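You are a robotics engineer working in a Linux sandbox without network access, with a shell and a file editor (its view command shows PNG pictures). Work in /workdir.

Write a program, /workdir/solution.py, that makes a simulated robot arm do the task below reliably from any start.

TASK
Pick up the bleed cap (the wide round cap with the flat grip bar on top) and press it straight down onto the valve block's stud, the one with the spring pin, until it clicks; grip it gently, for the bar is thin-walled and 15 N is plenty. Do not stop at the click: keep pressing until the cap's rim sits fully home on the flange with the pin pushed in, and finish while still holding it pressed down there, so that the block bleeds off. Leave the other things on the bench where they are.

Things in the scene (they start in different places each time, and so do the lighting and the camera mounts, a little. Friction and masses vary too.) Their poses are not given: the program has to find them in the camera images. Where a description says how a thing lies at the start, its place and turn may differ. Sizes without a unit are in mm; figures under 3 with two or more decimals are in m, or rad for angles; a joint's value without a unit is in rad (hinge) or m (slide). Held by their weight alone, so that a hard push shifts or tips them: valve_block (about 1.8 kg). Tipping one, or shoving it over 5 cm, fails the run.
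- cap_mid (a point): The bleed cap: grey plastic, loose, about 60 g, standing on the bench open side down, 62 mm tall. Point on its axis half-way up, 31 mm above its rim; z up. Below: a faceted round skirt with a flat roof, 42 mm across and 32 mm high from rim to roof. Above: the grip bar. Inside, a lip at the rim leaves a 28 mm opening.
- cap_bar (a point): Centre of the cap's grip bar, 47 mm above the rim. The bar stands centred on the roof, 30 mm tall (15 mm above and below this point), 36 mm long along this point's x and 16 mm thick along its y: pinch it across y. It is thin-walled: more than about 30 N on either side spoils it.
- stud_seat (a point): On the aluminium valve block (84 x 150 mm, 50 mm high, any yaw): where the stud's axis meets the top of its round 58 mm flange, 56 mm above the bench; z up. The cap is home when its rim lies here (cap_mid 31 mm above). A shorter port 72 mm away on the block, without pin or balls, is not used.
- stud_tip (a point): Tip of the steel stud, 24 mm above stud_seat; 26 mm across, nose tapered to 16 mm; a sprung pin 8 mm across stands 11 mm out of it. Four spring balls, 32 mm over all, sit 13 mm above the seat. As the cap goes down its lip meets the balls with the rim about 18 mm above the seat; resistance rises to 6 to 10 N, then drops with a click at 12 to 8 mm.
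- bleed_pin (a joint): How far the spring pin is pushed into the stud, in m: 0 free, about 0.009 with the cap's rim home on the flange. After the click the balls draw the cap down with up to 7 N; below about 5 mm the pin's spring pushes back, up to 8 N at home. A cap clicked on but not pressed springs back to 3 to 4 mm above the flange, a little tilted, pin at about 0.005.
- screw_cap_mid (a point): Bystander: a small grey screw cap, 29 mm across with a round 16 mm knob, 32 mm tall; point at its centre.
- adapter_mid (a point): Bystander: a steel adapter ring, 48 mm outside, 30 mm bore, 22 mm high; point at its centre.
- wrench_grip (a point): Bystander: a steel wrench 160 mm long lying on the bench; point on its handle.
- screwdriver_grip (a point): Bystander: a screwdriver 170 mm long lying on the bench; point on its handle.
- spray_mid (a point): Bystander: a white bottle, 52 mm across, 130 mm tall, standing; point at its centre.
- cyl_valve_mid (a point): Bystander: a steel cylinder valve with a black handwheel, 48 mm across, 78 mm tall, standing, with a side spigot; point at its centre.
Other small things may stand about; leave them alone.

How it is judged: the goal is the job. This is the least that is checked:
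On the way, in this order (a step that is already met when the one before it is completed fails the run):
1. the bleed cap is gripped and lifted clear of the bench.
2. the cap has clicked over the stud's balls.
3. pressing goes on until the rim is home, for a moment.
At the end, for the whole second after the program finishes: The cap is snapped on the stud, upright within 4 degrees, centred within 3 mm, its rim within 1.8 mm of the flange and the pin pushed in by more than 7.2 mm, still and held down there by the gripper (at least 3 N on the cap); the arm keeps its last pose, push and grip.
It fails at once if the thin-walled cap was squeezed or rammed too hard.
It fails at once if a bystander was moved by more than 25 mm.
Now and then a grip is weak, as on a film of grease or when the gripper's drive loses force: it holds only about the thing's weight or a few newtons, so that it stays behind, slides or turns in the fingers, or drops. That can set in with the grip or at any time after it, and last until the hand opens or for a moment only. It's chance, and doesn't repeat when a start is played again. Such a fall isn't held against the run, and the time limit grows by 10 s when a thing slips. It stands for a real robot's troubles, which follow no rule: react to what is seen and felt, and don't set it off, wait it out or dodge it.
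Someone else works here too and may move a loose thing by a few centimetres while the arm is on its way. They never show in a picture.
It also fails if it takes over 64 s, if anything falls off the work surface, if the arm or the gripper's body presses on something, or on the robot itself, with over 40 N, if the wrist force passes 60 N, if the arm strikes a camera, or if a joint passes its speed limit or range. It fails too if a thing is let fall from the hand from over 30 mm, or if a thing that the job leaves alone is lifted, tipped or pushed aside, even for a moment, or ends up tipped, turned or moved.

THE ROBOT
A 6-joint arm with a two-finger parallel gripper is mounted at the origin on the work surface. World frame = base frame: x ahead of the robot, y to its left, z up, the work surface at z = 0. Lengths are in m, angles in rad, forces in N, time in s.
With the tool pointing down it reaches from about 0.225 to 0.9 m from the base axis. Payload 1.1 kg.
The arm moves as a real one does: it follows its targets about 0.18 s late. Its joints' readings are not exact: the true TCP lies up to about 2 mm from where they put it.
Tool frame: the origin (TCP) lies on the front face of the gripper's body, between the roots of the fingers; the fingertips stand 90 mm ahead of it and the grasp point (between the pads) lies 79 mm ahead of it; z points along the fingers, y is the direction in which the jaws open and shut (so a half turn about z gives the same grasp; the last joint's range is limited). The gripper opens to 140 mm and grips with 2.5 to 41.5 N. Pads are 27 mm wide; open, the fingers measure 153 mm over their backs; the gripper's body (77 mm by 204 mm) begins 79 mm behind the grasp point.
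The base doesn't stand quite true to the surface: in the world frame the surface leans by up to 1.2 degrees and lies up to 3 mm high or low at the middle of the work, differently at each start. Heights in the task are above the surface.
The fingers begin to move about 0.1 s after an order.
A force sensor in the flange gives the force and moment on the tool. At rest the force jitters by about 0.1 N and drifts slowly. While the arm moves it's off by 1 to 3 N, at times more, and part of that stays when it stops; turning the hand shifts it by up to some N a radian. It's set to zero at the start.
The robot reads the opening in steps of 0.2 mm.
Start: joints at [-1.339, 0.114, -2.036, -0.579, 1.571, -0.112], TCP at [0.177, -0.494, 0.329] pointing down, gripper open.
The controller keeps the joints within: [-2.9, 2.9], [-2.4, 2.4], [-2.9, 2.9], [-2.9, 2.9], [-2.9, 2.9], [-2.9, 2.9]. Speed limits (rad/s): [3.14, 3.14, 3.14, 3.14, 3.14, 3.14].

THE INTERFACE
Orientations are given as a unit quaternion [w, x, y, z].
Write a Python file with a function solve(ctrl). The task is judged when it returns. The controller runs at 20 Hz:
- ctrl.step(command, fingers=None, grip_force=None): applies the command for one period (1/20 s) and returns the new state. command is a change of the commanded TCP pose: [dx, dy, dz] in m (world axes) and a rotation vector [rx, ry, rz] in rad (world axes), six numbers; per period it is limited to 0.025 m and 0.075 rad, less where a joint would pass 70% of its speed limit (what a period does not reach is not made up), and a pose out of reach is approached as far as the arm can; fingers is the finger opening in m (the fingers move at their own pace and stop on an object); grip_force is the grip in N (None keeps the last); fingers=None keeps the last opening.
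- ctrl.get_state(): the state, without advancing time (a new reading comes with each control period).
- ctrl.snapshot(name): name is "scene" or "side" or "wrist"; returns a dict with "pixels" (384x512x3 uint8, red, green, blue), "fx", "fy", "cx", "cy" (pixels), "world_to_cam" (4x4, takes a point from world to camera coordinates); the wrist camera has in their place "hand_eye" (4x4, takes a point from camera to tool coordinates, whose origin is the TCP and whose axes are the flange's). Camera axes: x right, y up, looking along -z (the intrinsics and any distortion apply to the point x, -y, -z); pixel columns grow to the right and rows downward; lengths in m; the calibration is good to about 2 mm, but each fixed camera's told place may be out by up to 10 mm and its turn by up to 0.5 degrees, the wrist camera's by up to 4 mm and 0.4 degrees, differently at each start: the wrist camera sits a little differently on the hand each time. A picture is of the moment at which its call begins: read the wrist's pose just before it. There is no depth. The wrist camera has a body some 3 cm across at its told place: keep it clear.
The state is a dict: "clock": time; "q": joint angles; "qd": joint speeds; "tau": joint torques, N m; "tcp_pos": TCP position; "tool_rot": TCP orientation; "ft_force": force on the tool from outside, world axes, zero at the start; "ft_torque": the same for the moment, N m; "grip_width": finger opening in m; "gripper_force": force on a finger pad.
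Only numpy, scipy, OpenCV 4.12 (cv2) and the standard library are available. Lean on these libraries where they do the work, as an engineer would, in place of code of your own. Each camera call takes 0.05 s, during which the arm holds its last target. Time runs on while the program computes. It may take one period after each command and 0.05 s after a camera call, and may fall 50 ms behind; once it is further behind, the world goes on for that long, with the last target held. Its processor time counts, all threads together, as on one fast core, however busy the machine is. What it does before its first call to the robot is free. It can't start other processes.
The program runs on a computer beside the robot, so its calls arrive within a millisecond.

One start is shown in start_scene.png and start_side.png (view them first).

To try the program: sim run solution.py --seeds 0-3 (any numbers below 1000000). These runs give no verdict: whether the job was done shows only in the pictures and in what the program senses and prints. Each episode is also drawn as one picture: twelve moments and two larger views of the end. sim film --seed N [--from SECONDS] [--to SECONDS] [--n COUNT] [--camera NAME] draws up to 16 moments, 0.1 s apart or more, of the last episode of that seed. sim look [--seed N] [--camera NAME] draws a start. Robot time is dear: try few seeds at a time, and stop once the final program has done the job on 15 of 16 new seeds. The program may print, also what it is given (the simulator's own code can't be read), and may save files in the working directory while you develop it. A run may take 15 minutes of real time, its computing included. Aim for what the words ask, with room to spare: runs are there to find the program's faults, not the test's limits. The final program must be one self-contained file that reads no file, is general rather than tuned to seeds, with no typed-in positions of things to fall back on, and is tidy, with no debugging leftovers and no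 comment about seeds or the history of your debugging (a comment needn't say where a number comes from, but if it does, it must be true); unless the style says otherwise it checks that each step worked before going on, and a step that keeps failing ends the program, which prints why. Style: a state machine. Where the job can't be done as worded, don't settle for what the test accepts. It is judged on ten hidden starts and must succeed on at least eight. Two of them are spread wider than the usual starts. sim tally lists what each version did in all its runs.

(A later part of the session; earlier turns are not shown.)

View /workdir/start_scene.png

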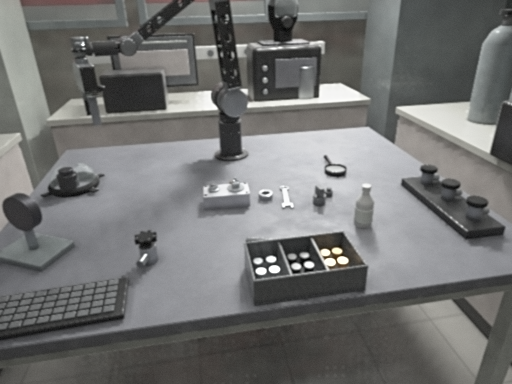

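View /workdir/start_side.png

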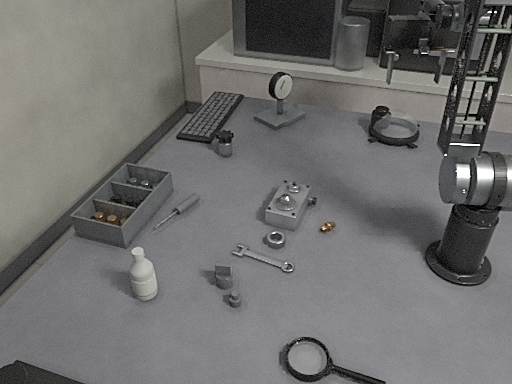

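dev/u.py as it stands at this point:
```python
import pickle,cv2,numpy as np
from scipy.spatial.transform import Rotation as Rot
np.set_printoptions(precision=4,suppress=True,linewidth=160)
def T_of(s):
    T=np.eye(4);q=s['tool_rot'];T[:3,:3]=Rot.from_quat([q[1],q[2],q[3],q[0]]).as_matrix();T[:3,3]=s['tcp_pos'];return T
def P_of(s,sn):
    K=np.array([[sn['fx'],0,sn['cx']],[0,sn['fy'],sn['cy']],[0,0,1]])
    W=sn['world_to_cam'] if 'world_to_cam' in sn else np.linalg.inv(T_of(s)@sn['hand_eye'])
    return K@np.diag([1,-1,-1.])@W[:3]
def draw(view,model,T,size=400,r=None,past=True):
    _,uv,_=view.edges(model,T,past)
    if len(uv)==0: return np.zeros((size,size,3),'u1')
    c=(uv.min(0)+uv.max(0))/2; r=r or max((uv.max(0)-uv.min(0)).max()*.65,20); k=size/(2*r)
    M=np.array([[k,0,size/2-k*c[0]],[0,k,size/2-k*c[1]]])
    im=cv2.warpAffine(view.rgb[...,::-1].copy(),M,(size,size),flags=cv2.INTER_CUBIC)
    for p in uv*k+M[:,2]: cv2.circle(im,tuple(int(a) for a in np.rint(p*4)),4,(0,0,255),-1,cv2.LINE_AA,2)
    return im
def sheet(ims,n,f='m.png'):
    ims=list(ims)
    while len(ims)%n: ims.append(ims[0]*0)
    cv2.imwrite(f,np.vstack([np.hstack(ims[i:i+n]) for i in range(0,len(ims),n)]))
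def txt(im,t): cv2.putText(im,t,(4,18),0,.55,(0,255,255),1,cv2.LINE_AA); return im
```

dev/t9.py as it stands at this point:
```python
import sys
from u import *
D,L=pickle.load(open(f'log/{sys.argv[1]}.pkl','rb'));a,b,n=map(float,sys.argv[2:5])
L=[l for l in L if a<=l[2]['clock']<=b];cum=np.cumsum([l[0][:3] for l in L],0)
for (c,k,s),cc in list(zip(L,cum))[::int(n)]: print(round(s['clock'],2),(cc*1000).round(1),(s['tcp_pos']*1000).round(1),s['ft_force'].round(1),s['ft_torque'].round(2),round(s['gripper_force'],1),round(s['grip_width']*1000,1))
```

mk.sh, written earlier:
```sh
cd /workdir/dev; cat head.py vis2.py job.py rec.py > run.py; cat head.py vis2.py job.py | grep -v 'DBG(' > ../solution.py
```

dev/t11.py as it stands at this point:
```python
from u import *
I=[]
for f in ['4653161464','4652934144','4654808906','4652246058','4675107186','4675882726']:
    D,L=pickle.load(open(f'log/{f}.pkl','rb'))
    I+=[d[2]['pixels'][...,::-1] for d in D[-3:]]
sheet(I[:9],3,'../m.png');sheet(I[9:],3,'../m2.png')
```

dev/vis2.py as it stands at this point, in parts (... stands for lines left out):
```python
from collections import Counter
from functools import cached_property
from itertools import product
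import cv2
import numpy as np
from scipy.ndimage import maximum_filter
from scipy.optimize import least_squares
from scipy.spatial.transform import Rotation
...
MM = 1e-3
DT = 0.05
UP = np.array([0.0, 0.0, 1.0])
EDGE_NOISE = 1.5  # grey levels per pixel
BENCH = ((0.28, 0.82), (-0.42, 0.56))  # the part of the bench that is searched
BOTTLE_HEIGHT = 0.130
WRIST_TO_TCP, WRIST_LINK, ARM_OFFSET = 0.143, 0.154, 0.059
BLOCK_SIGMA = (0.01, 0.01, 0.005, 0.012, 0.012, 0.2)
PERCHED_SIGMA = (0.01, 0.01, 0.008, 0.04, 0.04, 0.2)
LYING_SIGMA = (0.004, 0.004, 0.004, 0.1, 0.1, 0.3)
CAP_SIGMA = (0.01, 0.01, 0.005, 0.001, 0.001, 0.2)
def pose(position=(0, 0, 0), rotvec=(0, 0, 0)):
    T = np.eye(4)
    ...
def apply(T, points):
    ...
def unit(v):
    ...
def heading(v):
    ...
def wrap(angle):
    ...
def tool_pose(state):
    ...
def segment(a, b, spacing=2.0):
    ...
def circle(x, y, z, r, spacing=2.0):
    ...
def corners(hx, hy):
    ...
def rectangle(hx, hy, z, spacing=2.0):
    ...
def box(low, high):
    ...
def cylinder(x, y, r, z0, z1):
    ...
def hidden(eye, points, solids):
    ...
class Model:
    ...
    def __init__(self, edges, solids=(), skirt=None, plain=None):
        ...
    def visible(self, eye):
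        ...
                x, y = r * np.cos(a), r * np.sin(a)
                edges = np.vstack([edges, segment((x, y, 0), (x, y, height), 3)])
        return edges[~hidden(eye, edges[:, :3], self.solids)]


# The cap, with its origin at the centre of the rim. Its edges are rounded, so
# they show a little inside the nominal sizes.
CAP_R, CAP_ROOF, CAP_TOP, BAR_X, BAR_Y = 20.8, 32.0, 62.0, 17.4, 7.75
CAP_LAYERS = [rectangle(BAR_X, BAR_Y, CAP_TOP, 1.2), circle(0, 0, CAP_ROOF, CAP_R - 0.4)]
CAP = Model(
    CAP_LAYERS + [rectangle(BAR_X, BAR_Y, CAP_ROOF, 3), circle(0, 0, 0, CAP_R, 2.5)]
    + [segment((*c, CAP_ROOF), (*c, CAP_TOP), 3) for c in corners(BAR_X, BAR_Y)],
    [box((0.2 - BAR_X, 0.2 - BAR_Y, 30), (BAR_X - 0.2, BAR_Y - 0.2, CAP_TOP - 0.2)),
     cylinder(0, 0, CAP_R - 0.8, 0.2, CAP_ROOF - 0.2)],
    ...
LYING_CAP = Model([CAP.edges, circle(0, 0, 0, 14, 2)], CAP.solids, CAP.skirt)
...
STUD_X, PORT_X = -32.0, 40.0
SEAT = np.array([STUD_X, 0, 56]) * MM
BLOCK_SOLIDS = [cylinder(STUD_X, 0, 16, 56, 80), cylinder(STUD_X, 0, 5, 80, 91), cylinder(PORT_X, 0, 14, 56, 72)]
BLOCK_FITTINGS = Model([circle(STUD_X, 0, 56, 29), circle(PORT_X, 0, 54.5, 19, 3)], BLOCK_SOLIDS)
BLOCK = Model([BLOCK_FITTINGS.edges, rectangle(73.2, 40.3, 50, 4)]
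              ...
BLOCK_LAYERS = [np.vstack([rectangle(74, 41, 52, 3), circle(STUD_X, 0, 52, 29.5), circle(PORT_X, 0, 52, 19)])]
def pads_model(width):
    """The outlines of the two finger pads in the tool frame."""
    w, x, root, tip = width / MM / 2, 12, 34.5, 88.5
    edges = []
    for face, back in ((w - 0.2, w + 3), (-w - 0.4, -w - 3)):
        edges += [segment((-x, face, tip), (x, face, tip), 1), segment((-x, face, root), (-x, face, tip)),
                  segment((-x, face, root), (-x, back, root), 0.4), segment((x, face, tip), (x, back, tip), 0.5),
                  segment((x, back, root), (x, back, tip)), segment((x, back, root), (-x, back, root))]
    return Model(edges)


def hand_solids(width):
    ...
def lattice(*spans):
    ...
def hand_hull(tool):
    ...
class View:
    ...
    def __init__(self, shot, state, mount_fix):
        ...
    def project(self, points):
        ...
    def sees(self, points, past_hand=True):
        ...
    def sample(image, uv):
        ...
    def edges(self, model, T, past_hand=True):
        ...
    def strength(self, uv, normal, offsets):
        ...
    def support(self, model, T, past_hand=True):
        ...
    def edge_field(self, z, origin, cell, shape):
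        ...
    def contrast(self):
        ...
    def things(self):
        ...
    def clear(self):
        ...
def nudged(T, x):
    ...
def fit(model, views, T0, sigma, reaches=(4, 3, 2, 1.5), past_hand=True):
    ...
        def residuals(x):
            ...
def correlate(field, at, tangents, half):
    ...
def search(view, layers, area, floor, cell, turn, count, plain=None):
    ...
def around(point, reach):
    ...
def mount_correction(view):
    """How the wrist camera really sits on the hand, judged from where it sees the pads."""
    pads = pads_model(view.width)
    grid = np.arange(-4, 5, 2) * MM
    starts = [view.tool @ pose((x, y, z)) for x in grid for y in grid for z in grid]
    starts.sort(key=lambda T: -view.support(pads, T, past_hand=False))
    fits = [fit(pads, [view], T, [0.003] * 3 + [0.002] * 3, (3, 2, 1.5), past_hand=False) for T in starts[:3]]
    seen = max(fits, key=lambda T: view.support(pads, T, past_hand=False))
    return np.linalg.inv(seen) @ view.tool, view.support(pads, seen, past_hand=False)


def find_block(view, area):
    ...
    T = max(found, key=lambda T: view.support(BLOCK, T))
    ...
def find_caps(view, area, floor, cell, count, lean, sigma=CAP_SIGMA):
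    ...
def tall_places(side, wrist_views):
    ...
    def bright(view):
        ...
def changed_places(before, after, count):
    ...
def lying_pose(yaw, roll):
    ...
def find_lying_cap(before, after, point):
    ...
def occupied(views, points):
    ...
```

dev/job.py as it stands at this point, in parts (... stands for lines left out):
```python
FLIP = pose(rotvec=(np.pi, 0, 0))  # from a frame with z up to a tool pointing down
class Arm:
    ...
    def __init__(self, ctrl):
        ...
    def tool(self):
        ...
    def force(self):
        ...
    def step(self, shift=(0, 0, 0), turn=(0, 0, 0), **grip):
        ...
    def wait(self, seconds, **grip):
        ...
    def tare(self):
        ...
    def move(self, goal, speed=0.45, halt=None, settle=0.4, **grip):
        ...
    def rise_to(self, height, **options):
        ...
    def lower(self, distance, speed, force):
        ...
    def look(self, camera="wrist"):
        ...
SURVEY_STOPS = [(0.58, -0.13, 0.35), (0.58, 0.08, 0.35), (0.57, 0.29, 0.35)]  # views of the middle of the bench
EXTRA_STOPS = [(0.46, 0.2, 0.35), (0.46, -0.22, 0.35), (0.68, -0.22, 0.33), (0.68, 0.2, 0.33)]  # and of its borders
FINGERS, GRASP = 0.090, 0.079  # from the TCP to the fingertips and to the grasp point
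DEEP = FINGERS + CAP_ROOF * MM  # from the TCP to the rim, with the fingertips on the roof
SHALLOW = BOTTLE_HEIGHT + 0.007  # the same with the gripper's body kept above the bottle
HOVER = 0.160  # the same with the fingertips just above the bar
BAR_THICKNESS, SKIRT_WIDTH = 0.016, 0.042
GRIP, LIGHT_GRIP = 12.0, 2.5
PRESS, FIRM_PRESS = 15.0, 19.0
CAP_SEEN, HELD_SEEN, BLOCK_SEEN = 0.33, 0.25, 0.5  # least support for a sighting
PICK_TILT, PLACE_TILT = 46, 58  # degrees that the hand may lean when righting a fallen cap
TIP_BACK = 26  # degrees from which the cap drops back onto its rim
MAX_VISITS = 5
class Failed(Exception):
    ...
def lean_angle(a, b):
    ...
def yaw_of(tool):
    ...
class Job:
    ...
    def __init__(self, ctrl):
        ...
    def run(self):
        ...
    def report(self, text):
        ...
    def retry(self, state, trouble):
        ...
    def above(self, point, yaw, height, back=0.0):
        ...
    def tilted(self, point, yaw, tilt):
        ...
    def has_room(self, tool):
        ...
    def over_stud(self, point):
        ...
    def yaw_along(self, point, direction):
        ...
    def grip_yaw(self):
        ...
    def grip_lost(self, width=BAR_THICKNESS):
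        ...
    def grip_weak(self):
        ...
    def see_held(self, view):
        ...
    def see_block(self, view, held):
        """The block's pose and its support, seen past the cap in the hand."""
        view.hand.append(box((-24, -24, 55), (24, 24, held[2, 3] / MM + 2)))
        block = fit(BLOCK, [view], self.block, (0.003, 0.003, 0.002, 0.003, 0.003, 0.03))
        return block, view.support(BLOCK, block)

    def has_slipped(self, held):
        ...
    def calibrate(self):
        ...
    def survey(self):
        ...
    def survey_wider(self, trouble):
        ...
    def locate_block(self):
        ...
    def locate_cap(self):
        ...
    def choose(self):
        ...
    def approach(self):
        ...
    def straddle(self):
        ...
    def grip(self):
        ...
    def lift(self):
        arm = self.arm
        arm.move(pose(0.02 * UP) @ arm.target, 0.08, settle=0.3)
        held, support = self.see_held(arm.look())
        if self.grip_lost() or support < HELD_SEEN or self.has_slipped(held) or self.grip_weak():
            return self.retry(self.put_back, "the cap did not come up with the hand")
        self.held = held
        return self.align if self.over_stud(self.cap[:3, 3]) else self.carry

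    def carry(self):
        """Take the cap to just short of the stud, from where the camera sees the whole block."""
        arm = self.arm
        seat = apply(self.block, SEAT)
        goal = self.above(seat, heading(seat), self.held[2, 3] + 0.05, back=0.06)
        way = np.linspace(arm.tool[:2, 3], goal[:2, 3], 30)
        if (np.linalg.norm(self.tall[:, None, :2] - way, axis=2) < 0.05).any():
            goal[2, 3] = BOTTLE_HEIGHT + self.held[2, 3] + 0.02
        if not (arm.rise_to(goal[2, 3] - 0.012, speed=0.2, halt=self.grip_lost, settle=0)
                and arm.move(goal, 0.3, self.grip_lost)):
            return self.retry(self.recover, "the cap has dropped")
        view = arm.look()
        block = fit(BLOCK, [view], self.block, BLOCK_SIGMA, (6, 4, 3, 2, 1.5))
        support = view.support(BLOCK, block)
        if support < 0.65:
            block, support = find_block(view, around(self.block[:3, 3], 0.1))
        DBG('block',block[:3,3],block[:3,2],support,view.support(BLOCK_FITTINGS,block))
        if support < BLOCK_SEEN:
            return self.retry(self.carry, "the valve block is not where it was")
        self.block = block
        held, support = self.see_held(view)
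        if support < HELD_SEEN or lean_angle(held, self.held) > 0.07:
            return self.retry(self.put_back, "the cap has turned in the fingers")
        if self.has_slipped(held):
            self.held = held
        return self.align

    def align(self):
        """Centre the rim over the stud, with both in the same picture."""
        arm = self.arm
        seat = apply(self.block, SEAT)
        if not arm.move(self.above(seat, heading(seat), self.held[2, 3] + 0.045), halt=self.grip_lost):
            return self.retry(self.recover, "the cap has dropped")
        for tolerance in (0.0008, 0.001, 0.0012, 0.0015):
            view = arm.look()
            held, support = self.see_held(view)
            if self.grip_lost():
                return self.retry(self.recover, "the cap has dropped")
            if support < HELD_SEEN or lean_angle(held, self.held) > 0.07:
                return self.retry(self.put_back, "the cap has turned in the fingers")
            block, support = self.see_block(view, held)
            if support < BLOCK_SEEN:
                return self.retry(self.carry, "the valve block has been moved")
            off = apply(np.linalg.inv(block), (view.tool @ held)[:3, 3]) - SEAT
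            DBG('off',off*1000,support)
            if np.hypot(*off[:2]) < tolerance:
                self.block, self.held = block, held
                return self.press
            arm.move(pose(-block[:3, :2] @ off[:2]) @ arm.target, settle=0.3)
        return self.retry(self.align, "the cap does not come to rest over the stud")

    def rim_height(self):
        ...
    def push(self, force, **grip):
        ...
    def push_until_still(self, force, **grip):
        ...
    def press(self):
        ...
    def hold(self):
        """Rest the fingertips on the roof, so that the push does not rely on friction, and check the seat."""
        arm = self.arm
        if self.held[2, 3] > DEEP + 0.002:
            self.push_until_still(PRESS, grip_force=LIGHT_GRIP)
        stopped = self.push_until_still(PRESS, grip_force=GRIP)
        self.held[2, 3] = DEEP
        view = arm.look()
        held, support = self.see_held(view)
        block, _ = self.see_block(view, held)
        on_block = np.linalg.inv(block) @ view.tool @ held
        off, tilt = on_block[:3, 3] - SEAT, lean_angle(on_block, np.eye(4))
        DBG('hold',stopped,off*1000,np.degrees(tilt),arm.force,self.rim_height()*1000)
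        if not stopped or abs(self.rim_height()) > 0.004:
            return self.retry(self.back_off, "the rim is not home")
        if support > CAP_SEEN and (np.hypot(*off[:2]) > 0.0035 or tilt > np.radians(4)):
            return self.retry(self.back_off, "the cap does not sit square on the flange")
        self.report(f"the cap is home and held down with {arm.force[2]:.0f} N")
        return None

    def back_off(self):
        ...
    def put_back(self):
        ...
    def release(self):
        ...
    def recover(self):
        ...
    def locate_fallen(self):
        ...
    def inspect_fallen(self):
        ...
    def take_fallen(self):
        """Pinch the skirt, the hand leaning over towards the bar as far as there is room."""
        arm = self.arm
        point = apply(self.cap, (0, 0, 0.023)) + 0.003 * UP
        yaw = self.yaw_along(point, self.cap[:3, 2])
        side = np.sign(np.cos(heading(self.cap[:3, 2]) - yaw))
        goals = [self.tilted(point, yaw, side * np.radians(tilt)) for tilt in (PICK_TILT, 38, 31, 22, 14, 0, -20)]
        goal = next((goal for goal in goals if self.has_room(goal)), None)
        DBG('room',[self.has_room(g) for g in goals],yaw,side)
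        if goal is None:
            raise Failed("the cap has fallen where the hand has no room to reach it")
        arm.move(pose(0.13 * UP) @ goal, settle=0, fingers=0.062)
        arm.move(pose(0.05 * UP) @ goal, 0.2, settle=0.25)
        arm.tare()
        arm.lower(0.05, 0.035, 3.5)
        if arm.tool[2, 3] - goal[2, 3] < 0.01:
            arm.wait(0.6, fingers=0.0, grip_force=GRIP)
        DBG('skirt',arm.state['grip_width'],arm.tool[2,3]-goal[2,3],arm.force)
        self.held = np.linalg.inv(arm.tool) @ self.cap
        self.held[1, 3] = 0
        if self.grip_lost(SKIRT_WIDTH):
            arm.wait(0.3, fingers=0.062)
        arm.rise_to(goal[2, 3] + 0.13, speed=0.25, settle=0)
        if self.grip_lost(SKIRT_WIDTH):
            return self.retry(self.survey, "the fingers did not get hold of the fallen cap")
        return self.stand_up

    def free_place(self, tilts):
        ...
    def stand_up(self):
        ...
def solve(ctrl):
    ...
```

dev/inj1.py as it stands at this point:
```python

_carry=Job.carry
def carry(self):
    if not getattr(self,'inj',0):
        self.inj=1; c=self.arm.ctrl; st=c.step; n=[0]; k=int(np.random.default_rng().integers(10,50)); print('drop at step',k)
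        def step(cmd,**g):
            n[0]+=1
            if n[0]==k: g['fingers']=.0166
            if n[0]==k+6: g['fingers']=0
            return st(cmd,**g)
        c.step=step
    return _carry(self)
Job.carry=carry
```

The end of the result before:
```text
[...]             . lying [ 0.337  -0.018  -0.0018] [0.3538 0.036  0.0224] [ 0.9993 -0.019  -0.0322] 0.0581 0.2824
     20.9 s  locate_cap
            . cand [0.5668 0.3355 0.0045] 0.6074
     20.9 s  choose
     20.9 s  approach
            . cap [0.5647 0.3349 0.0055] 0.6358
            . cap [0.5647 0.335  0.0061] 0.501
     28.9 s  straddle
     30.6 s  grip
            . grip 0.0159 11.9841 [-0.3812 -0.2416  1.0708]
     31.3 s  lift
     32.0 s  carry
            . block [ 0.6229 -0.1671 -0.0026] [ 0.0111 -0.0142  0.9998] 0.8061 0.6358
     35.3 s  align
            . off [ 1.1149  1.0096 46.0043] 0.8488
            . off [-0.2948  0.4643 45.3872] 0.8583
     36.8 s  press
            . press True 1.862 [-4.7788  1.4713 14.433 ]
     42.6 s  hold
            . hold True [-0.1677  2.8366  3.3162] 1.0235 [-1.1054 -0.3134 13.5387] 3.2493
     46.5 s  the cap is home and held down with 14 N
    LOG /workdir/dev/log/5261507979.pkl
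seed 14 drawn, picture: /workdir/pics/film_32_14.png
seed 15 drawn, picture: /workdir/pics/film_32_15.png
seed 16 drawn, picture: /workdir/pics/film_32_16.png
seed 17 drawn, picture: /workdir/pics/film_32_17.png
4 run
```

```bash
cd /workdir/dev; cat > t15.py <<'E'
from u import *; from run import *
I=[]
for f in ['5242611237','5243561407']:
    D,L=pickle.load(open(f'log/{f}.pkl','rb'));F,_=mount_correction(View(D[2][2],D[2][1],np.eye(4)))
    V=[View(d[2],d[1],F) for d in D]
    j=Job.__new__(Job);j.lean=np.eye(4);j.fixed_views=V[:2];j.reference=V[3:6];j.views=sorted(V[-4:-1],key=lambda v:v.eye[1])
    j.block=find_block(V[3],(BENCH[0],(-.45,.2)))[0]
    j.cap=find_lying_cap(j.reference,j.views,changed_places(j.reference,j.views,3)[0]*[1,1,0])[1]
    point = apply(j.cap, (0, 0, 0.021)) + 0.003 * UP; tb = heading(j.cap[:3, 2])
    yaw = heading(point) + wrap(2 * (tb - heading(point))) / 2; side = np.sign(np.cos(tb - yaw))
    W=(V[0],V[1],j.views[0],V[-1])
    ims=[(v.rgb[...,::-1]*(1-.25*v.things[...,None]*[1,0,1])).astype('u1') for v in W]
    for t in (0,-10,-20):
        g=j.tilted(point,yaw,side*np.radians(t));P=hand_hull(g);P=P[P[:,2]<.2];o=occupied(j.fixed_views+j.views,P)
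        print(f,t,j.has_room(g),P[:,2].min().round(3),o.sum(),P[o][:8].round(2).tolist())
        if t==0:
            for im,v in zip(ims,W):
                for p,k in zip(v.project(P),o): cv2.circle(im,tuple(map(int,p)),1 if k else 0,(0,0,255) if k else (255,200,0),-1)
    I+=ims
sheet(I,4,'../m.png')
I=[]
for f in ['5260327650','5261507979']:
    D,L=pickle.load(open(f'log/{f}.pkl','rb'))
    for d in D[-2:]: I.append(cv2.resize(d[2]['pixels'][80:340,140:400,::-1],None,fx=2.5,fy=2.5,interpolation=cv2.INTER_CUBIC))
sheet(I,2,'../m2.png')
E
python3 t15.py; python3 t9.py 5261507979 40.5 47 4
```

View /workdir/m.png

View /workdir/m2.png

```text
5242611237 0 False 0.096 10 [[0.26, -0.12, 0.1], [0.26, -0.12, 0.12], [0.26, -0.12, 0.15], [0.26, -0.12, 0.17], [0.28, -0.13, 0.15], [0.28, -0.13, 0.17], [0.29, -0.14, 0.15], [0.43, -0.18, 0.1]]
5242611237 -10 False 0.087 2 [[0.43, -0.16, 0.12], [0.47, -0.19, 0.1]]
5242611237 -20 False 0.076 2 [[0.43, -0.17, 0.1], [0.51, -0.15, 0.08]]
5243561407 0 False 0.102 6 [[0.26, -0.12, 0.13], [0.26, -0.12, 0.15], [0.26, -0.12, 0.18], [0.28, -0.13, 0.13], [0.28, -0.13, 0.15], [0.28, -0.13, 0.18]]
5243561407 -10 False 0.093 0 []
5243561407 -20 False 0.082 7 [[0.48, 0.01, 0.11], [0.49, 0.0, 0.13], [0.47, -0.0, 0.08], [0.47, -0.01, 0.11], [0.48, -0.01, 0.13], [0.46, -0.02, 0.08], [0.43, -0.06, 0.08]]
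40.52 [-0.   0.  -0.1] [ 631.7 -138.4  205.3] [-2.3 -0.7 10.8] [ 0.13  0.36 -0.02] 12.0 15.9
40.72 [-0.   0.  -0.9] [ 631.5 -138.4  204.3] [-1.6 -0.7  8.8] [ 0.06  0.12 -0.02] 12.0 15.9
40.92 [-0.  0. -2.] [ 631.2 -138.3  202.7] [ 0.2 -0.6  4.9] [-0.08 -0.34 -0.03] 12.0 15.9
41.12 [ 0.3  0.  -3.9] [ 629.6 -137.8  198.4] [ 1.9 -1.7 -1.9] [-0.22 -0.73 -0.02] 12.0 15.9
41.32 [ 0.5 -0.  -6.1] [ 629.1 -137.5  195.7] [-2.  -0.7  3.9] [ 0.01  0.2  -0.04] 12.0 15.9
41.52 [ 0.5 -0.  -7.8] [ 629.7 -137.6  194.5] [-2.2 -0.5  5. ] [ 0.04  0.17 -0.02] 12.0 15.9
41.72 [ 0.5  0.  -8.7] [ 630.1 -137.7  193.3] [-2.6 -0.1  5.1] [ 0.09  0.18 -0.03] 12.0 15.9
41.92 [ 0.5  0.  -9.6] [ 630.2 -137.7  192.4] [-2.2 -0.2  5.4] [ 0.1   0.14 -0.03] 12.0 15.9
42.12 [  0.4   0.1 -10.5] [ 630.3 -137.7  191.7] [-2.7  0.2  7.2] [ 0.15  0.28 -0.03] 12.0 15.9
42.32 [  0.2   0.2 -11.1] [ 630.4 -137.8  191.6] [-4.9  0.7 10.7] [ 0.29  0.83 -0.02] 12.0 15.9
42.52 [ -0.3   0.4 -11.4] [ 630.3 -137.8  191.5] [-6.   0.8 12.9] [ 0.35  1.06 -0.02] 12.0 15.9
42.72 [ -0.7   0.6 -11.7] [ 629.9 -137.6  190.6] [-0.4 -1.2  5.3] [-0.09 -0.22 -0.03] 2.5 15.9
42.92 [ -0.7   0.5 -12.6] [ 629.2 -137.4  189.5] [-0.6 -1.7  5.5] [-0.11 -0.19 -0.03] 2.5 15.9
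43.12 [ -0.6   0.5 -13.5] [ 628.8 -137.3  188. ] [-0.2 -1.5  5.3] [-0.16 -0.15 -0.02] 2.5 15.9
43.32 [ -0.5   0.4 -14.5] [ 628.7 -137.2  186.9] [-0.6 -1.9  5.3] [-0.14 -0.09 -0.02] 2.5 15.9
43.52 [ -0.5   0.4 -15.4] [ 628.7 -137.2  185.9] [-1.2 -1.6  5.4] [-0.1  -0.04 -0.01] 2.5 15.9
43.72 [ -0.5   0.4 -16.3] [ 628.7 -137.2  185. ] [-1.3 -1.5  5.4] [-0.06 -0.03 -0.01] 2.5 15.9
43.92 [ -0.5   0.4 -17.2] [ 628.8 -137.2  184.1] [-1.  -1.   5.8] [-0.03 -0.02 -0.01] 2.5 15.9
44.12 [ -0.5   0.4 -18.1] [ 628.8 -137.3  183.3] [-1.1 -1.5  5.7] [-0.03 -0.02 -0.01] 2.5 15.9
44.32 [ -0.5   0.4 -19. ] [ 628.8 -137.2  182.4] [-1.3 -1.3  5.4] [-0.01 -0.02 -0.01] 2.5 15.9
44.52 [ -0.5   0.4 -19.9] [ 628.8 -137.2  181.5] [-0.9 -1.4  5.6] [-0.01 -0.03 -0.01] 2.5 15.9
44.72 [ -0.5   0.4 -20.8] [ 628.8 -137.2  180.6] [-1.1 -1.5  5.4] [-0.08 -0.01 -0.01] 2.5 15.9
44.92 [ -0.5   0.4 -21.7] [ 628.8 -137.2  179.7] [-1.4 -1.4  5.6] [-0.04  0.05 -0.02] 2.6 15.9
45.12 [ -0.5   0.4 -22.5] [ 628.8 -137.2  179. ] [-2.7 -0.9  7.6] [ 0.05  0.31 -0.  ] 4.1 15.9
45.32 [ -0.7   0.5 -23.1] [ 628.8 -137.2  178.7] [-5.1 -0.1 11.2] [ 0.2   0.89 -0.01] 5.7 15.9
45.52 [ -1.3   0.6 -23.4] [ 628.7 -137.1  178.6] [-5.4 -0.1 12.3] [ 0.23  0.96 -0.01] 6.2 15.9
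45.72 [ -1.7   0.7 -23.6] [ 628.5 -137.1  178.5] [-5.1 -0.1 13.3] [ 0.2   0.9  -0.01] 6.8 15.9
45.92 [ -2.2   0.7 -23.7] [ 628.4 -137.1  178.5] [-5.4 -0.2 14.7] [ 0.19  0.93 -0.01] 15.9 15.9
46.12 [ -2.6   0.8 -23.7] [ 628.3 -137.   178.5] [-3.1 -1.1 13.2] [ 0.06  0.48 -0.01] 15.7 15.9
46.32 [ -2.7   0.8 -23.9] [ 628.2 -137.   178.5] [-2.5 -1.  12.6] [ 0.01  0.31 -0.01] 15.6 15.9
```

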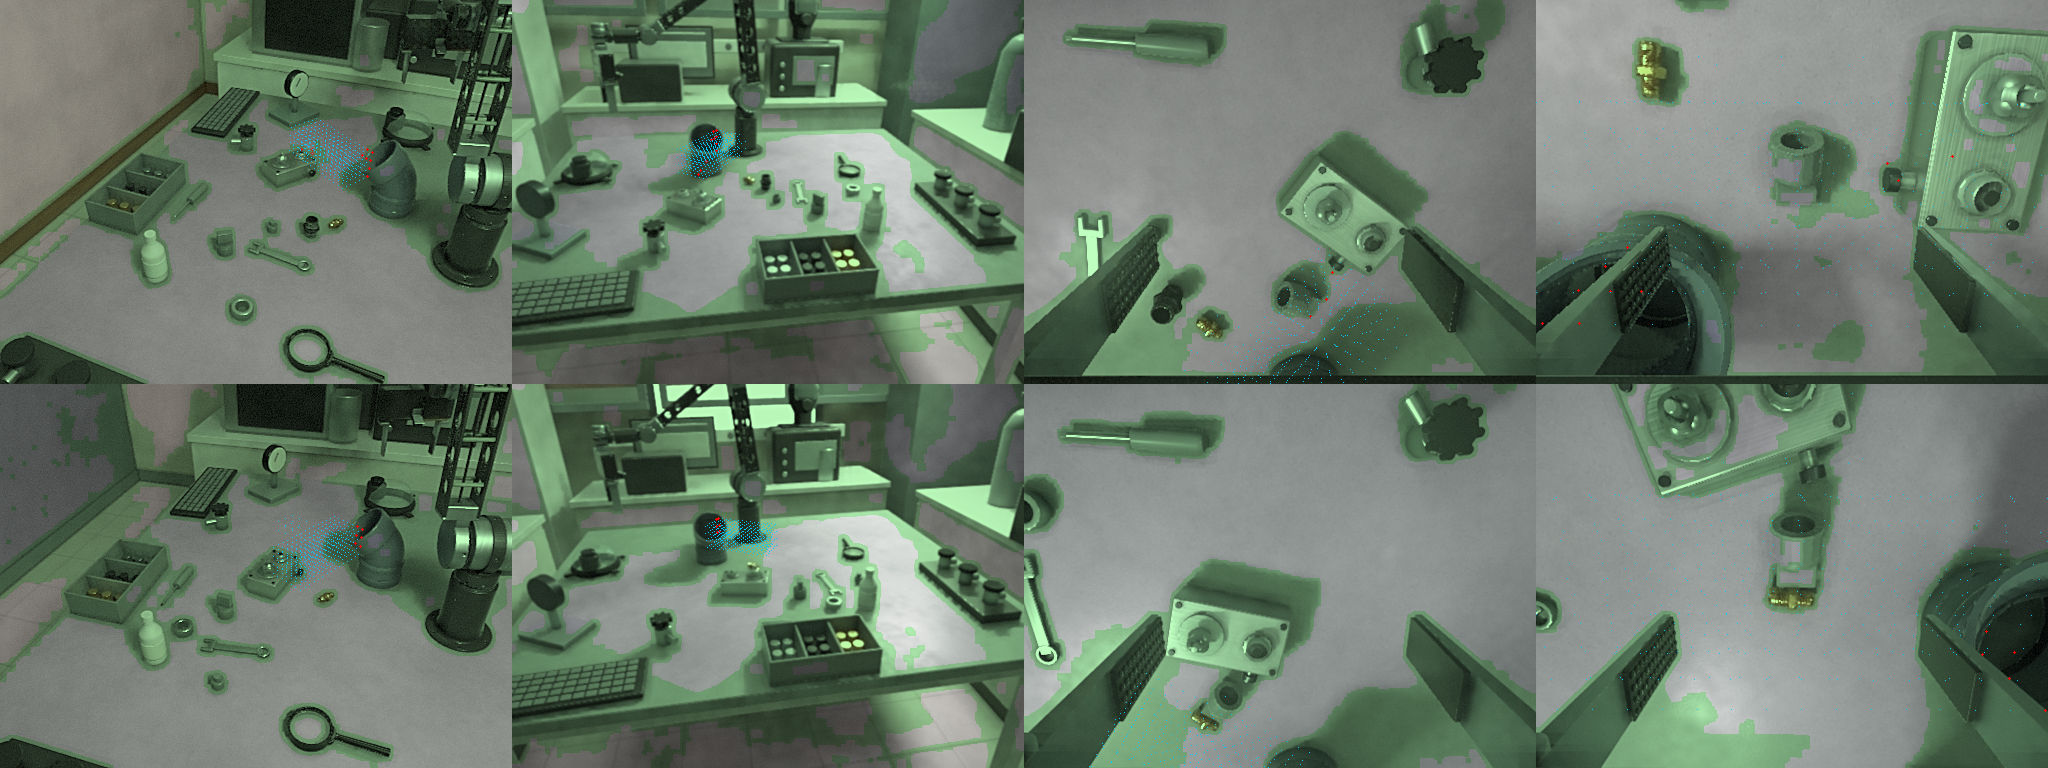

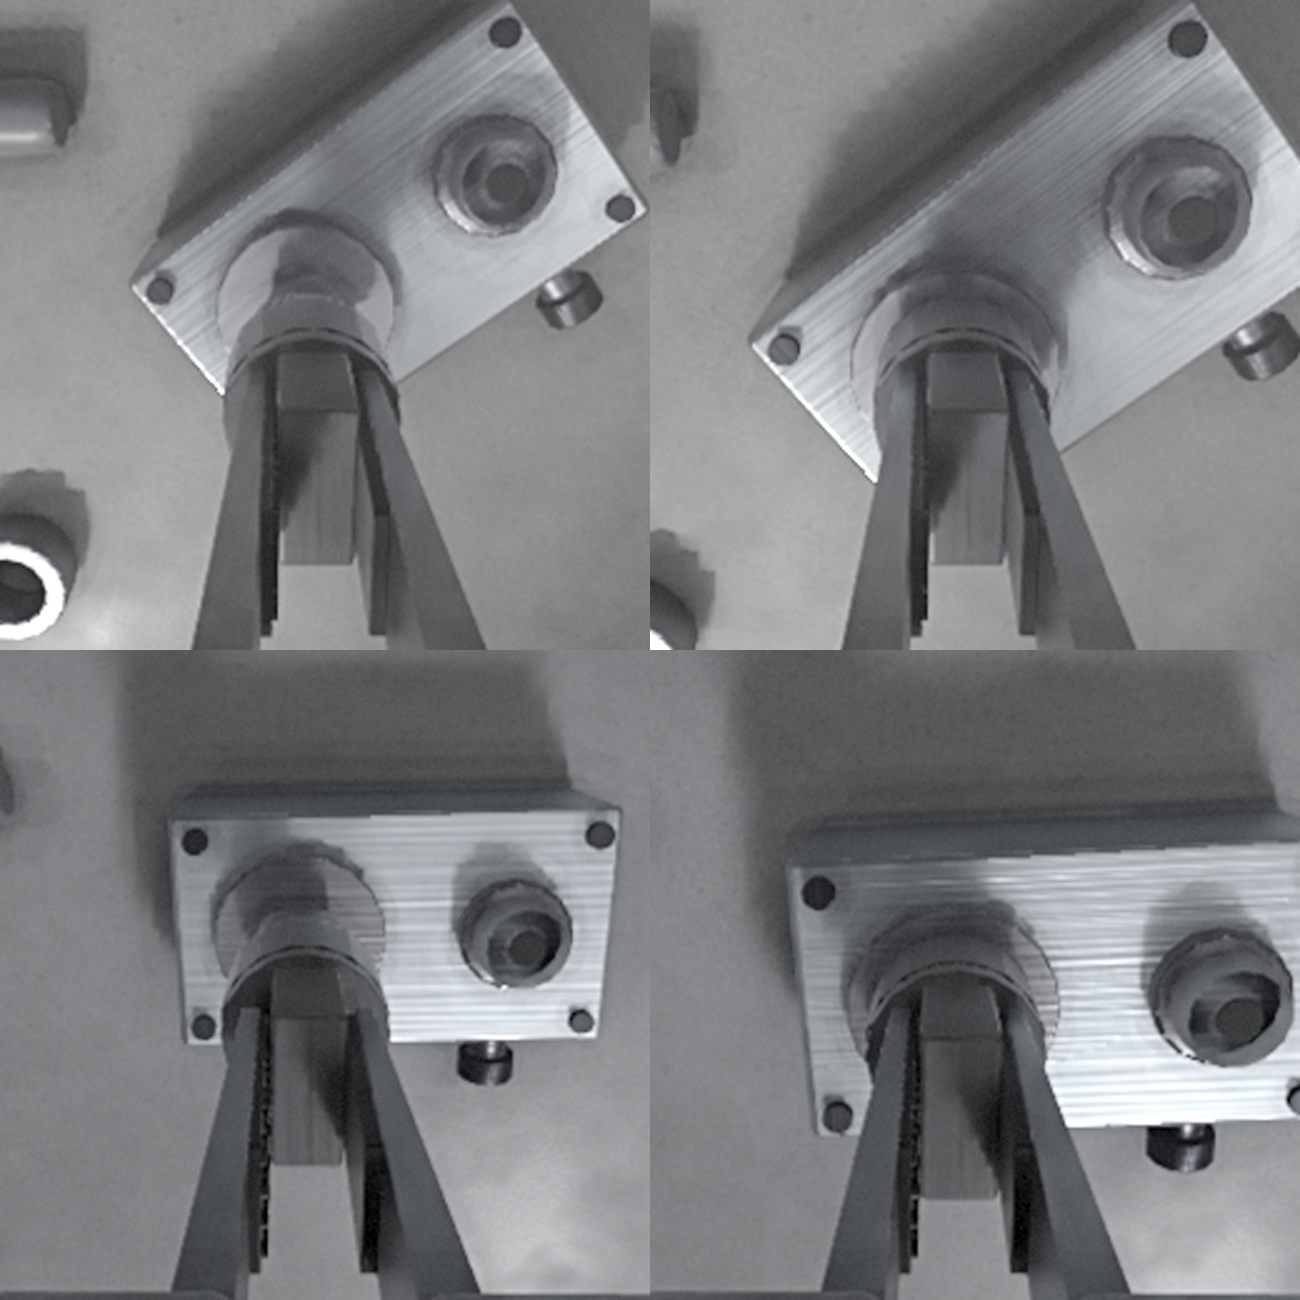

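```bash
cd /workdir/dev; python3 - <<'E'
s=open('vis2.py').read()
s=s.replace("12, 34.5, 88.5","12, 32.7, 86.7").replace("20.8, 32.0, 62.0, 17.4, 7.75","20.9, 32.0, 62.0, 17.5, 7.8")
s=s.replace("    starts = [view.tool @ pose((x, y, z))","    starts = [view.tool @ pose((x, y, z))").replace("grid = np.arange(-4, 5, 2) * MM","grid = np.arange(-5, 6, 2) * MM")
open('vis2.py','w').write(s)
s=open('job.py').read()
s=s.replace('''        goal = self.above(seat, heading(seat), self.held[2, 3] + 0.05, back=0.06)
''','''        goal = self.above(seat, heading(seat), self.held[2, 3] + 0.05, back=0.025)
        goal = goal @ pose((0, np.copysign(0.06, apply(np.linalg.inv(goal), arm.tool[:3, 3])[1]), 0))
''').replace("from where the camera sees the whole block.","and look at the block and the cap again.")
a=s.index("        view = arm.look()\n        block = fit(BLOCK, [view], self.block, BLOCK_SIGMA, (6");b=s.index("        return self.align\n\n    def align")
s=s[:a]+'''        view = arm.look()
        held, support = self.see_held(view)
        if support < HELD_SEEN or lean_angle(held, self.held) > 0.07:
            return self.retry(self.put_back, "the cap has turned in the fingers")
        if self.has_slipped(held):
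            self.held = held
        block, support = self.see_block(view, held)
        if support < 0.65:
            block, support = find_block(view, around(self.block[:3, 3], 0.12))
        DBG('block',block[:3,3],block[:3,2],support,view.support(BLOCK_FITTINGS,block))
        if support < BLOCK_SEEN:
            return self.retry(self.carry, "the valve block is not where it was")
        self.block = block
'''+s[b:]
s=s.replace("(0.003, 0.003, 0.002, 0.003, 0.003, 0.03))","(0.004, 0.004, 0.003, 0.004, 0.004, 0.05), (6, 4, 3, 2, 1.5))")
s=s.replace("np.hypot(*off[:2]) > 0.0035","np.hypot(*off[:2]) > 0.005").replace("abs(self.rim_height()) > 0.004","abs(self.rim_height()) > 0.0035")
a=s.index("        yaw = self.yaw_along(point, self.cap[:3, 2])\n        side");b=s.index("        arm.move(pose(0.13 * UP) @ goal, settle=0, fingers")
s=s[:a]+'''        yaw = self.yaw_along(point, self.cap[:3, 2])
        side = np.sign(np.cos(heading(self.cap[:3, 2]) - yaw))
        for tilt, askew in product((PICK_TILT, 38, 31, 22, 14, 0, -10, -20), (0, 0.25, -0.25)):
            goal = self.tilted(point, yaw + askew, side * np.radians(tilt))
            if self.has_room(goal):
                break
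        else:
            raise Failed("the cap has fallen where the hand has no room to reach it")
        DBG('room',tilt,askew,yaw,side)
        self.cap = pose(point, askew * UP) @ pose(-point) @ self.cap  # the pads will square it up
'''+s[b:]
s=s.replace("fingers=0.062","fingers=0.066")
open('job.py','w').write(s)
E
sed -i 's/integers(10,50)/integers(18,42)/' inj1.py
sh mk.sh; cat run.py inj1.py > run2.py; cd ..; sim run dev/run2.py --seeds 20-23 | grep -v -e printed -e '\. held'
```

```text
seed 20: ran (26.77 s, 4.87 s of it while the program computed)
  peaks (forces smoothed over 0.04 s; joint_speed as a share of its limit): {'wrist_N': 5.37, 'joint_speed': 0.59}; upsets: ['cap was moved 26 mm at 3.9 s']
      0.0 s  calibrate
            . [-0.7443  0.902   0.8754] 0.8
      2.4 s  survey
      5.7 s  locate_block
            . block [ 0.5743 -0.1255  0.0042] [0.0041 0.0035 1.    ] 0.731 325
      5.7 s  locate_cap
            . cand [ 0.5745  0.1356 -0.0004] 0.5382
      5.7 s  choose
      5.7 s  approach
            . cap [0.5754 0.1352 0.0029] 0.5729
            . cap [0.5756 0.1354 0.0015] 0.6218
     11.1 s  straddle
            . touch True 0.1215
     14.6 s  grip
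            . grip 0.0159 14.4177 [ 1.02   -0.3725  5.3931]
     15.3 s  lift
     16.0 s  carry
    drop at step 25
     17.7 s    the cap has dropped
     17.7 s  recover
     17.7 s  survey
     21.7 s  locate_fallen
            . lying [ 0.463  -0.057   0.0037] [ 0.4565 -0.0366  0.0335] [-0.4464 -0.8037 -0.3934] 0.6664 0.2859
     21.7 s  inspect_fallen
            . fallen [ 0.4587 -0.0381  0.0361] [-0.4452 -0.8003 -0.4017] 0.7031
     24.6 s  take_fallen
    Gave up: the cap has fallen where the hand has no room to reach it
    LOG /workdir/dev/log/5362023809.pkl
seed 21: stopped at 84.00 s: out of time (84.0 s, 10.47 s of it while the program computed)
  peaks (forces smoothed over 0.04 s; joint_speed as a share of its limit): {'wrist_N': 7.57, 'joint_speed': 0.7}
      0.0 s  calibrate
            . [-1.8396  0.8915  0.3471] 0.8666
      2.4 s  survey
      5.7 s  locate_block
            . block [ 0.5523 -0.2315  0.0057] [ 0.0018 -0.0047  1.    ] 0.759 1569
      5.7 s  locate_cap
            . cand [ 0.5573  0.2719 -0.0008] 0.5635
      5.7 s  choose
      5.7 s  approach
            . cap [0.5554 0.2724 0.001 ] 0.6093
            . cap [0.5553 0.2724 0.0001] 0.5802
     11.0 s  straddle
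     12.8 s  grip
            . grip 0.0159 11.9437 [-0.5373  0.0155  1.6353]
     13.4 s  lift
     14.2 s  carry
    drop at step 29
     16.1 s    the cap has dropped
     16.1 s  recover
     16.1 s  survey
     20.0 s  locate_fallen
            . lying [0.613  0.168  0.0039] [0.5903 0.1616 0.0344] [ 0.9012  0.2772 -0.3333] 0.4183 0.2649
            . lying [0.565  0.273  0.0039] [0.6143 0.2127 0.0265] [-0.2453  0.9628 -0.113 ] 0.1249 0.1084
            . lying [ 0.334  -0.018   0.0039] [0.3381 0.0032 0.0273] [ 0.6802  0.7286 -0.0801] 0.0886 0.1202
     20.0 s  inspect_fallen
            . fallen [0.5917 0.159  0.0356] [ 0.8746  0.3549 -0.3303] 0.4184
     24.1 s  take_fallen
            . room 22 0.25 0.3854 1.0
            . skirt 0.0451 0.0003 [ 0.2643 -0.3091  0.2325]
     29.6 s  stand_up
            . stand -86.8637 False [0.5565 0.327  0.1029]
            . down [0.5807 0.2805 0.0348] [-0.4408  0.8338 -0.3322] [-1.2476 -1.9009  5.8333]
     35.7 s  take_fallen
            . room 46 0 2.0571 1.0
            . skirt 0.0419 0.0003 [ 0.0543  0.2139 -0.1903]
     40.3 s    the fingers did not get hold of the fallen cap
     40.3 s  survey
     46.0 s  locate_fallen
            . lying [0.583  0.3    0.0039] [0.5806 0.281  0.0301] [-0.4246  0.8136 -0.3972] 0.6419 0.1984
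     46.0 s  inspect_fallen
            . fallen [0.5799 0.2815 0.029 ] [-0.4338  0.8157 -0.3826] 0.619
     49.1 s  take_fallen
            . room 46 0 -1.0821 -1.0
            . skirt 0.0419 0.0003 [0.2398 0.0577 0.6192]
     54.7 s  stand_up
            . stand 66.4529 True [0.6668 0.4582 0.0712]
            . down [0.5947 0.4428 0.0002] [-0.2205  0.0083  0.9753] [ 0.5062 -1.5983  6.5152]
     61.8 s  approach
            . cap [ 0.5971  0.4437 -0.0004] 0.6133
            . cap [ 0.5968  0.4431 -0.0018] 0.5586
     65.3 s  straddle
            . touch True 0.1216
     68.9 s  grip
            . grip 0.0159 13.2321 [0.7865 0.2374 3.6312]
     69.5 s  lift
     70.4 s    the cap did not come up with the hand
     70.4 s  put_back
     71.7 s  release
     72.6 s  approach
            . cap [ 0.596   0.4459 -0.0017] 0.6144
            . cap [ 0.5957  0.4462 -0.0013] 0.5693
     74.7 s  straddle
            . touch True 0.1211
     78.4 s  grip
            . grip 0.0159 13.2561 [1.0101 0.6081 3.4319]
     79.0 s  lift
     79.9 s    the cap did not come up with the hand
     79.9 s  put_back
     81.3 s  release
     82.3 s  approach
            . cap [ 0.6004  0.4452 -0.0009] 0.6297
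    LOG /workdir/dev/log/5446038067.pkl
seed 22: stopped at 64.00 s: out of time (64.0 s, 5.83 s of it while the program computed)
  peaks (forces smoothed over 0.04 s; joint_speed as a share of its limit): {'wrist_N': 8.62, 'joint_speed': 0.54}
      0.0 s  calibrate
            . [ 0.8562  0.4556 -2.0317] 0.7955
      2.4 s  survey
      5.7 s  locate_block
            . block [ 0.6251 -0.1472  0.001 ] [ 0.0031 -0.0007  1.    ] 0.7362 1344
      5.7 s  locate_cap
            . cand [ 0.5734  0.0892 -0.0014] 0.6205
      5.7 s  choose
      5.7 s  approach
            . cap [0.5736 0.0887 0.0002] 0.6302
            . cap [0.574  0.0883 0.0012] 0.6219
     11.1 s  straddle
            . touch True 0.1192
     15.0 s  grip
            . grip 0.0159 3.6851 [0.7122 0.4501 5.1117]
     15.6 s    the fingers have no firm hold of the bar
     15.6 s  release
     16.6 s  approach
            . cap [0.5823 0.0939 0.0013] 0.6891
            . cap [0.5821 0.0939 0.0001] 0.6254
     18.7 s  straddle
            . touch True 0.1202
     22.4 s  grip
            . grip 0.0159 13.9379 [ 0.1682 -0.371   5.4606]
     23.1 s  lift
     23.8 s  carry
    drop at step 18
     25.2 s    the cap has dropped
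     25.2 s  recover
     25.2 s  survey
     29.2 s  locate_fallen
            . lying [0.658  0.156  0.0018] [0.6277 0.1201 0.0296] [ 0.4009  0.824  -0.4004] 0.6433 0.116
     29.2 s  inspect_fallen
            . fallen [0.6282 0.12   0.03  ] [ 0.3837  0.8302 -0.4044] 0.6686
     31.8 s  take_fallen
            . room 14 0.25 1.1379 1.0
            . skirt 0.0455 0.0006 [-0.1029 -0.2195  0.2463]
     37.1 s  stand_up
            . stand -99.2298 False [0.5683 0.0808 0.1039]
            . down [0.573  0.0387 0.0306] [-0.0953  0.904  -0.4168] [-1.6982 -1.3198  8.2858]
     42.4 s  take_fallen
            . room 46 0 1.6758 1.0
            . skirt 0.0451 0.0007 [-0.2179  0.4176  0.8664]
     47.1 s  stand_up
            . stand -68.0725 True [0.5632 0.1271 0.0689]
            . down [ 0.5709  0.0601 -0.0014] [ 0.0178 -0.1591  0.9871] [-1.5484  0.906   5.5911]
     55.5 s  approach
            . cap [0.5731 0.0576 0.0004] 0.6547
            . cap [0.5728 0.0577 0.0002] 0.7855
     59.1 s  straddle
            . touch True 0.1204
     62.8 s  grip
            . grip 0.0159 14.1803 [ 1.0651 -0.6334  5.2049]
     63.4 s  lift
    LOG /workdir/dev/log/5410052651.pkl
seed 23: stopped at 64.00 s: out of time (64.0 s, 5.28 s of it while the program computed)
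  peaks (forces smoothed over 0.04 s; joint_speed as a share of its limit): {'wrist_N': 12.32, 'joint_speed': 0.53}; upsets: ['cap was moved 27 mm at 5.1 s']
      0.0 s  calibrate
            . [0.3129 0.7929 2.6365] 0.8429
      2.4 s  survey
      5.7 s  locate_block
            . block [ 0.5688 -0.2206  0.0076] [-0.0012  0.0012  1.    ] 0.8201 1087
      5.7 s  locate_cap
            . cand [0.5528 0.3192 0.0019] 0.4363
      5.7 s  choose
      5.7 s  approach
            . cap [0.5724 0.3358 0.    ] 0.5826
            . cap [0.5723 0.3359 0.0006] 0.5173
     11.3 s  straddle
            . touch True 0.1222
     14.7 s  grip
            . grip 0.0159 13.8136 [1.0145 1.0205 4.0296]
     15.4 s  lift
     16.1 s  carry
    drop at step 39
     18.5 s    the cap has dropped
     18.5 s  recover
     18.5 s  survey
     22.4 s  locate_fallen
            . lying [0.7    0.078  0.0072] [0.6688 0.0584 0.0377] [ 0.6641  0.6224 -0.4143] 0.657 0.2793
     22.4 s  inspect_fallen
            . fallen [0.6684 0.0588 0.0367] [ 0.6729  0.6221 -0.4003] 0.5967
     24.9 s  take_fallen
            . room 0 0 0.7462 1.0
            . skirt 0.0419 0.0011 [ 0.4341 -0.3976 -0.0305]
     30.2 s  stand_up
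            . stand -113.5739 False [0.63   0.0606 0.1122]
            . down [0.633  0.0388 0.036 ] [-0.0866  0.9101 -0.4053] [-3.1503 -0.3902 10.532 ]
     35.5 s  take_fallen
            . room 38 0 1.6657 1.0
            . skirt 0.0419 0.0013 [-0.1272  0.3305  0.835 ]
     40.4 s  stand_up
            . stand -75.7791 True [ 0.5735 -0.0367  0.0754]
            . down [0.5709 0.027  0.0069] [-0.0172  0.3042  0.9524] [-2.4725 -0.4048 10.6656]
     46.9 s  approach
            . cap [0.5712 0.0251 0.0062] 0.609
            . cap [0.5705 0.0254 0.0036] 0.6104
     50.5 s  straddle
            . touch True 0.1223
     53.9 s  grip
            . grip 0.0159 13.7309 [1.2981 0.7728 4.312 ]
     54.5 s  lift
     55.3 s  carry
            . block [ 0.5683 -0.2205  0.0068] [-0.0015  0.0043  1.    ] 0.7706 0.6206
     57.1 s  align
            . off [-0.166   1.8076 46.8582] 0.883
            . off [ 0.2184  0.0715 46.2021] 0.86
     58.6 s  press
    LOG /workdir/dev/log/5404320042.pkl
seed 20 drawn, picture: /workdir/pics/film_36_20.png
seed 21 drawn, picture: /workdir/pics/film_36_21.png
seed 22 drawn, picture: /workdir/pics/film_36_22.png
seed 23 drawn, picture: /workdir/pics/film_36_23.png
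4 run
```

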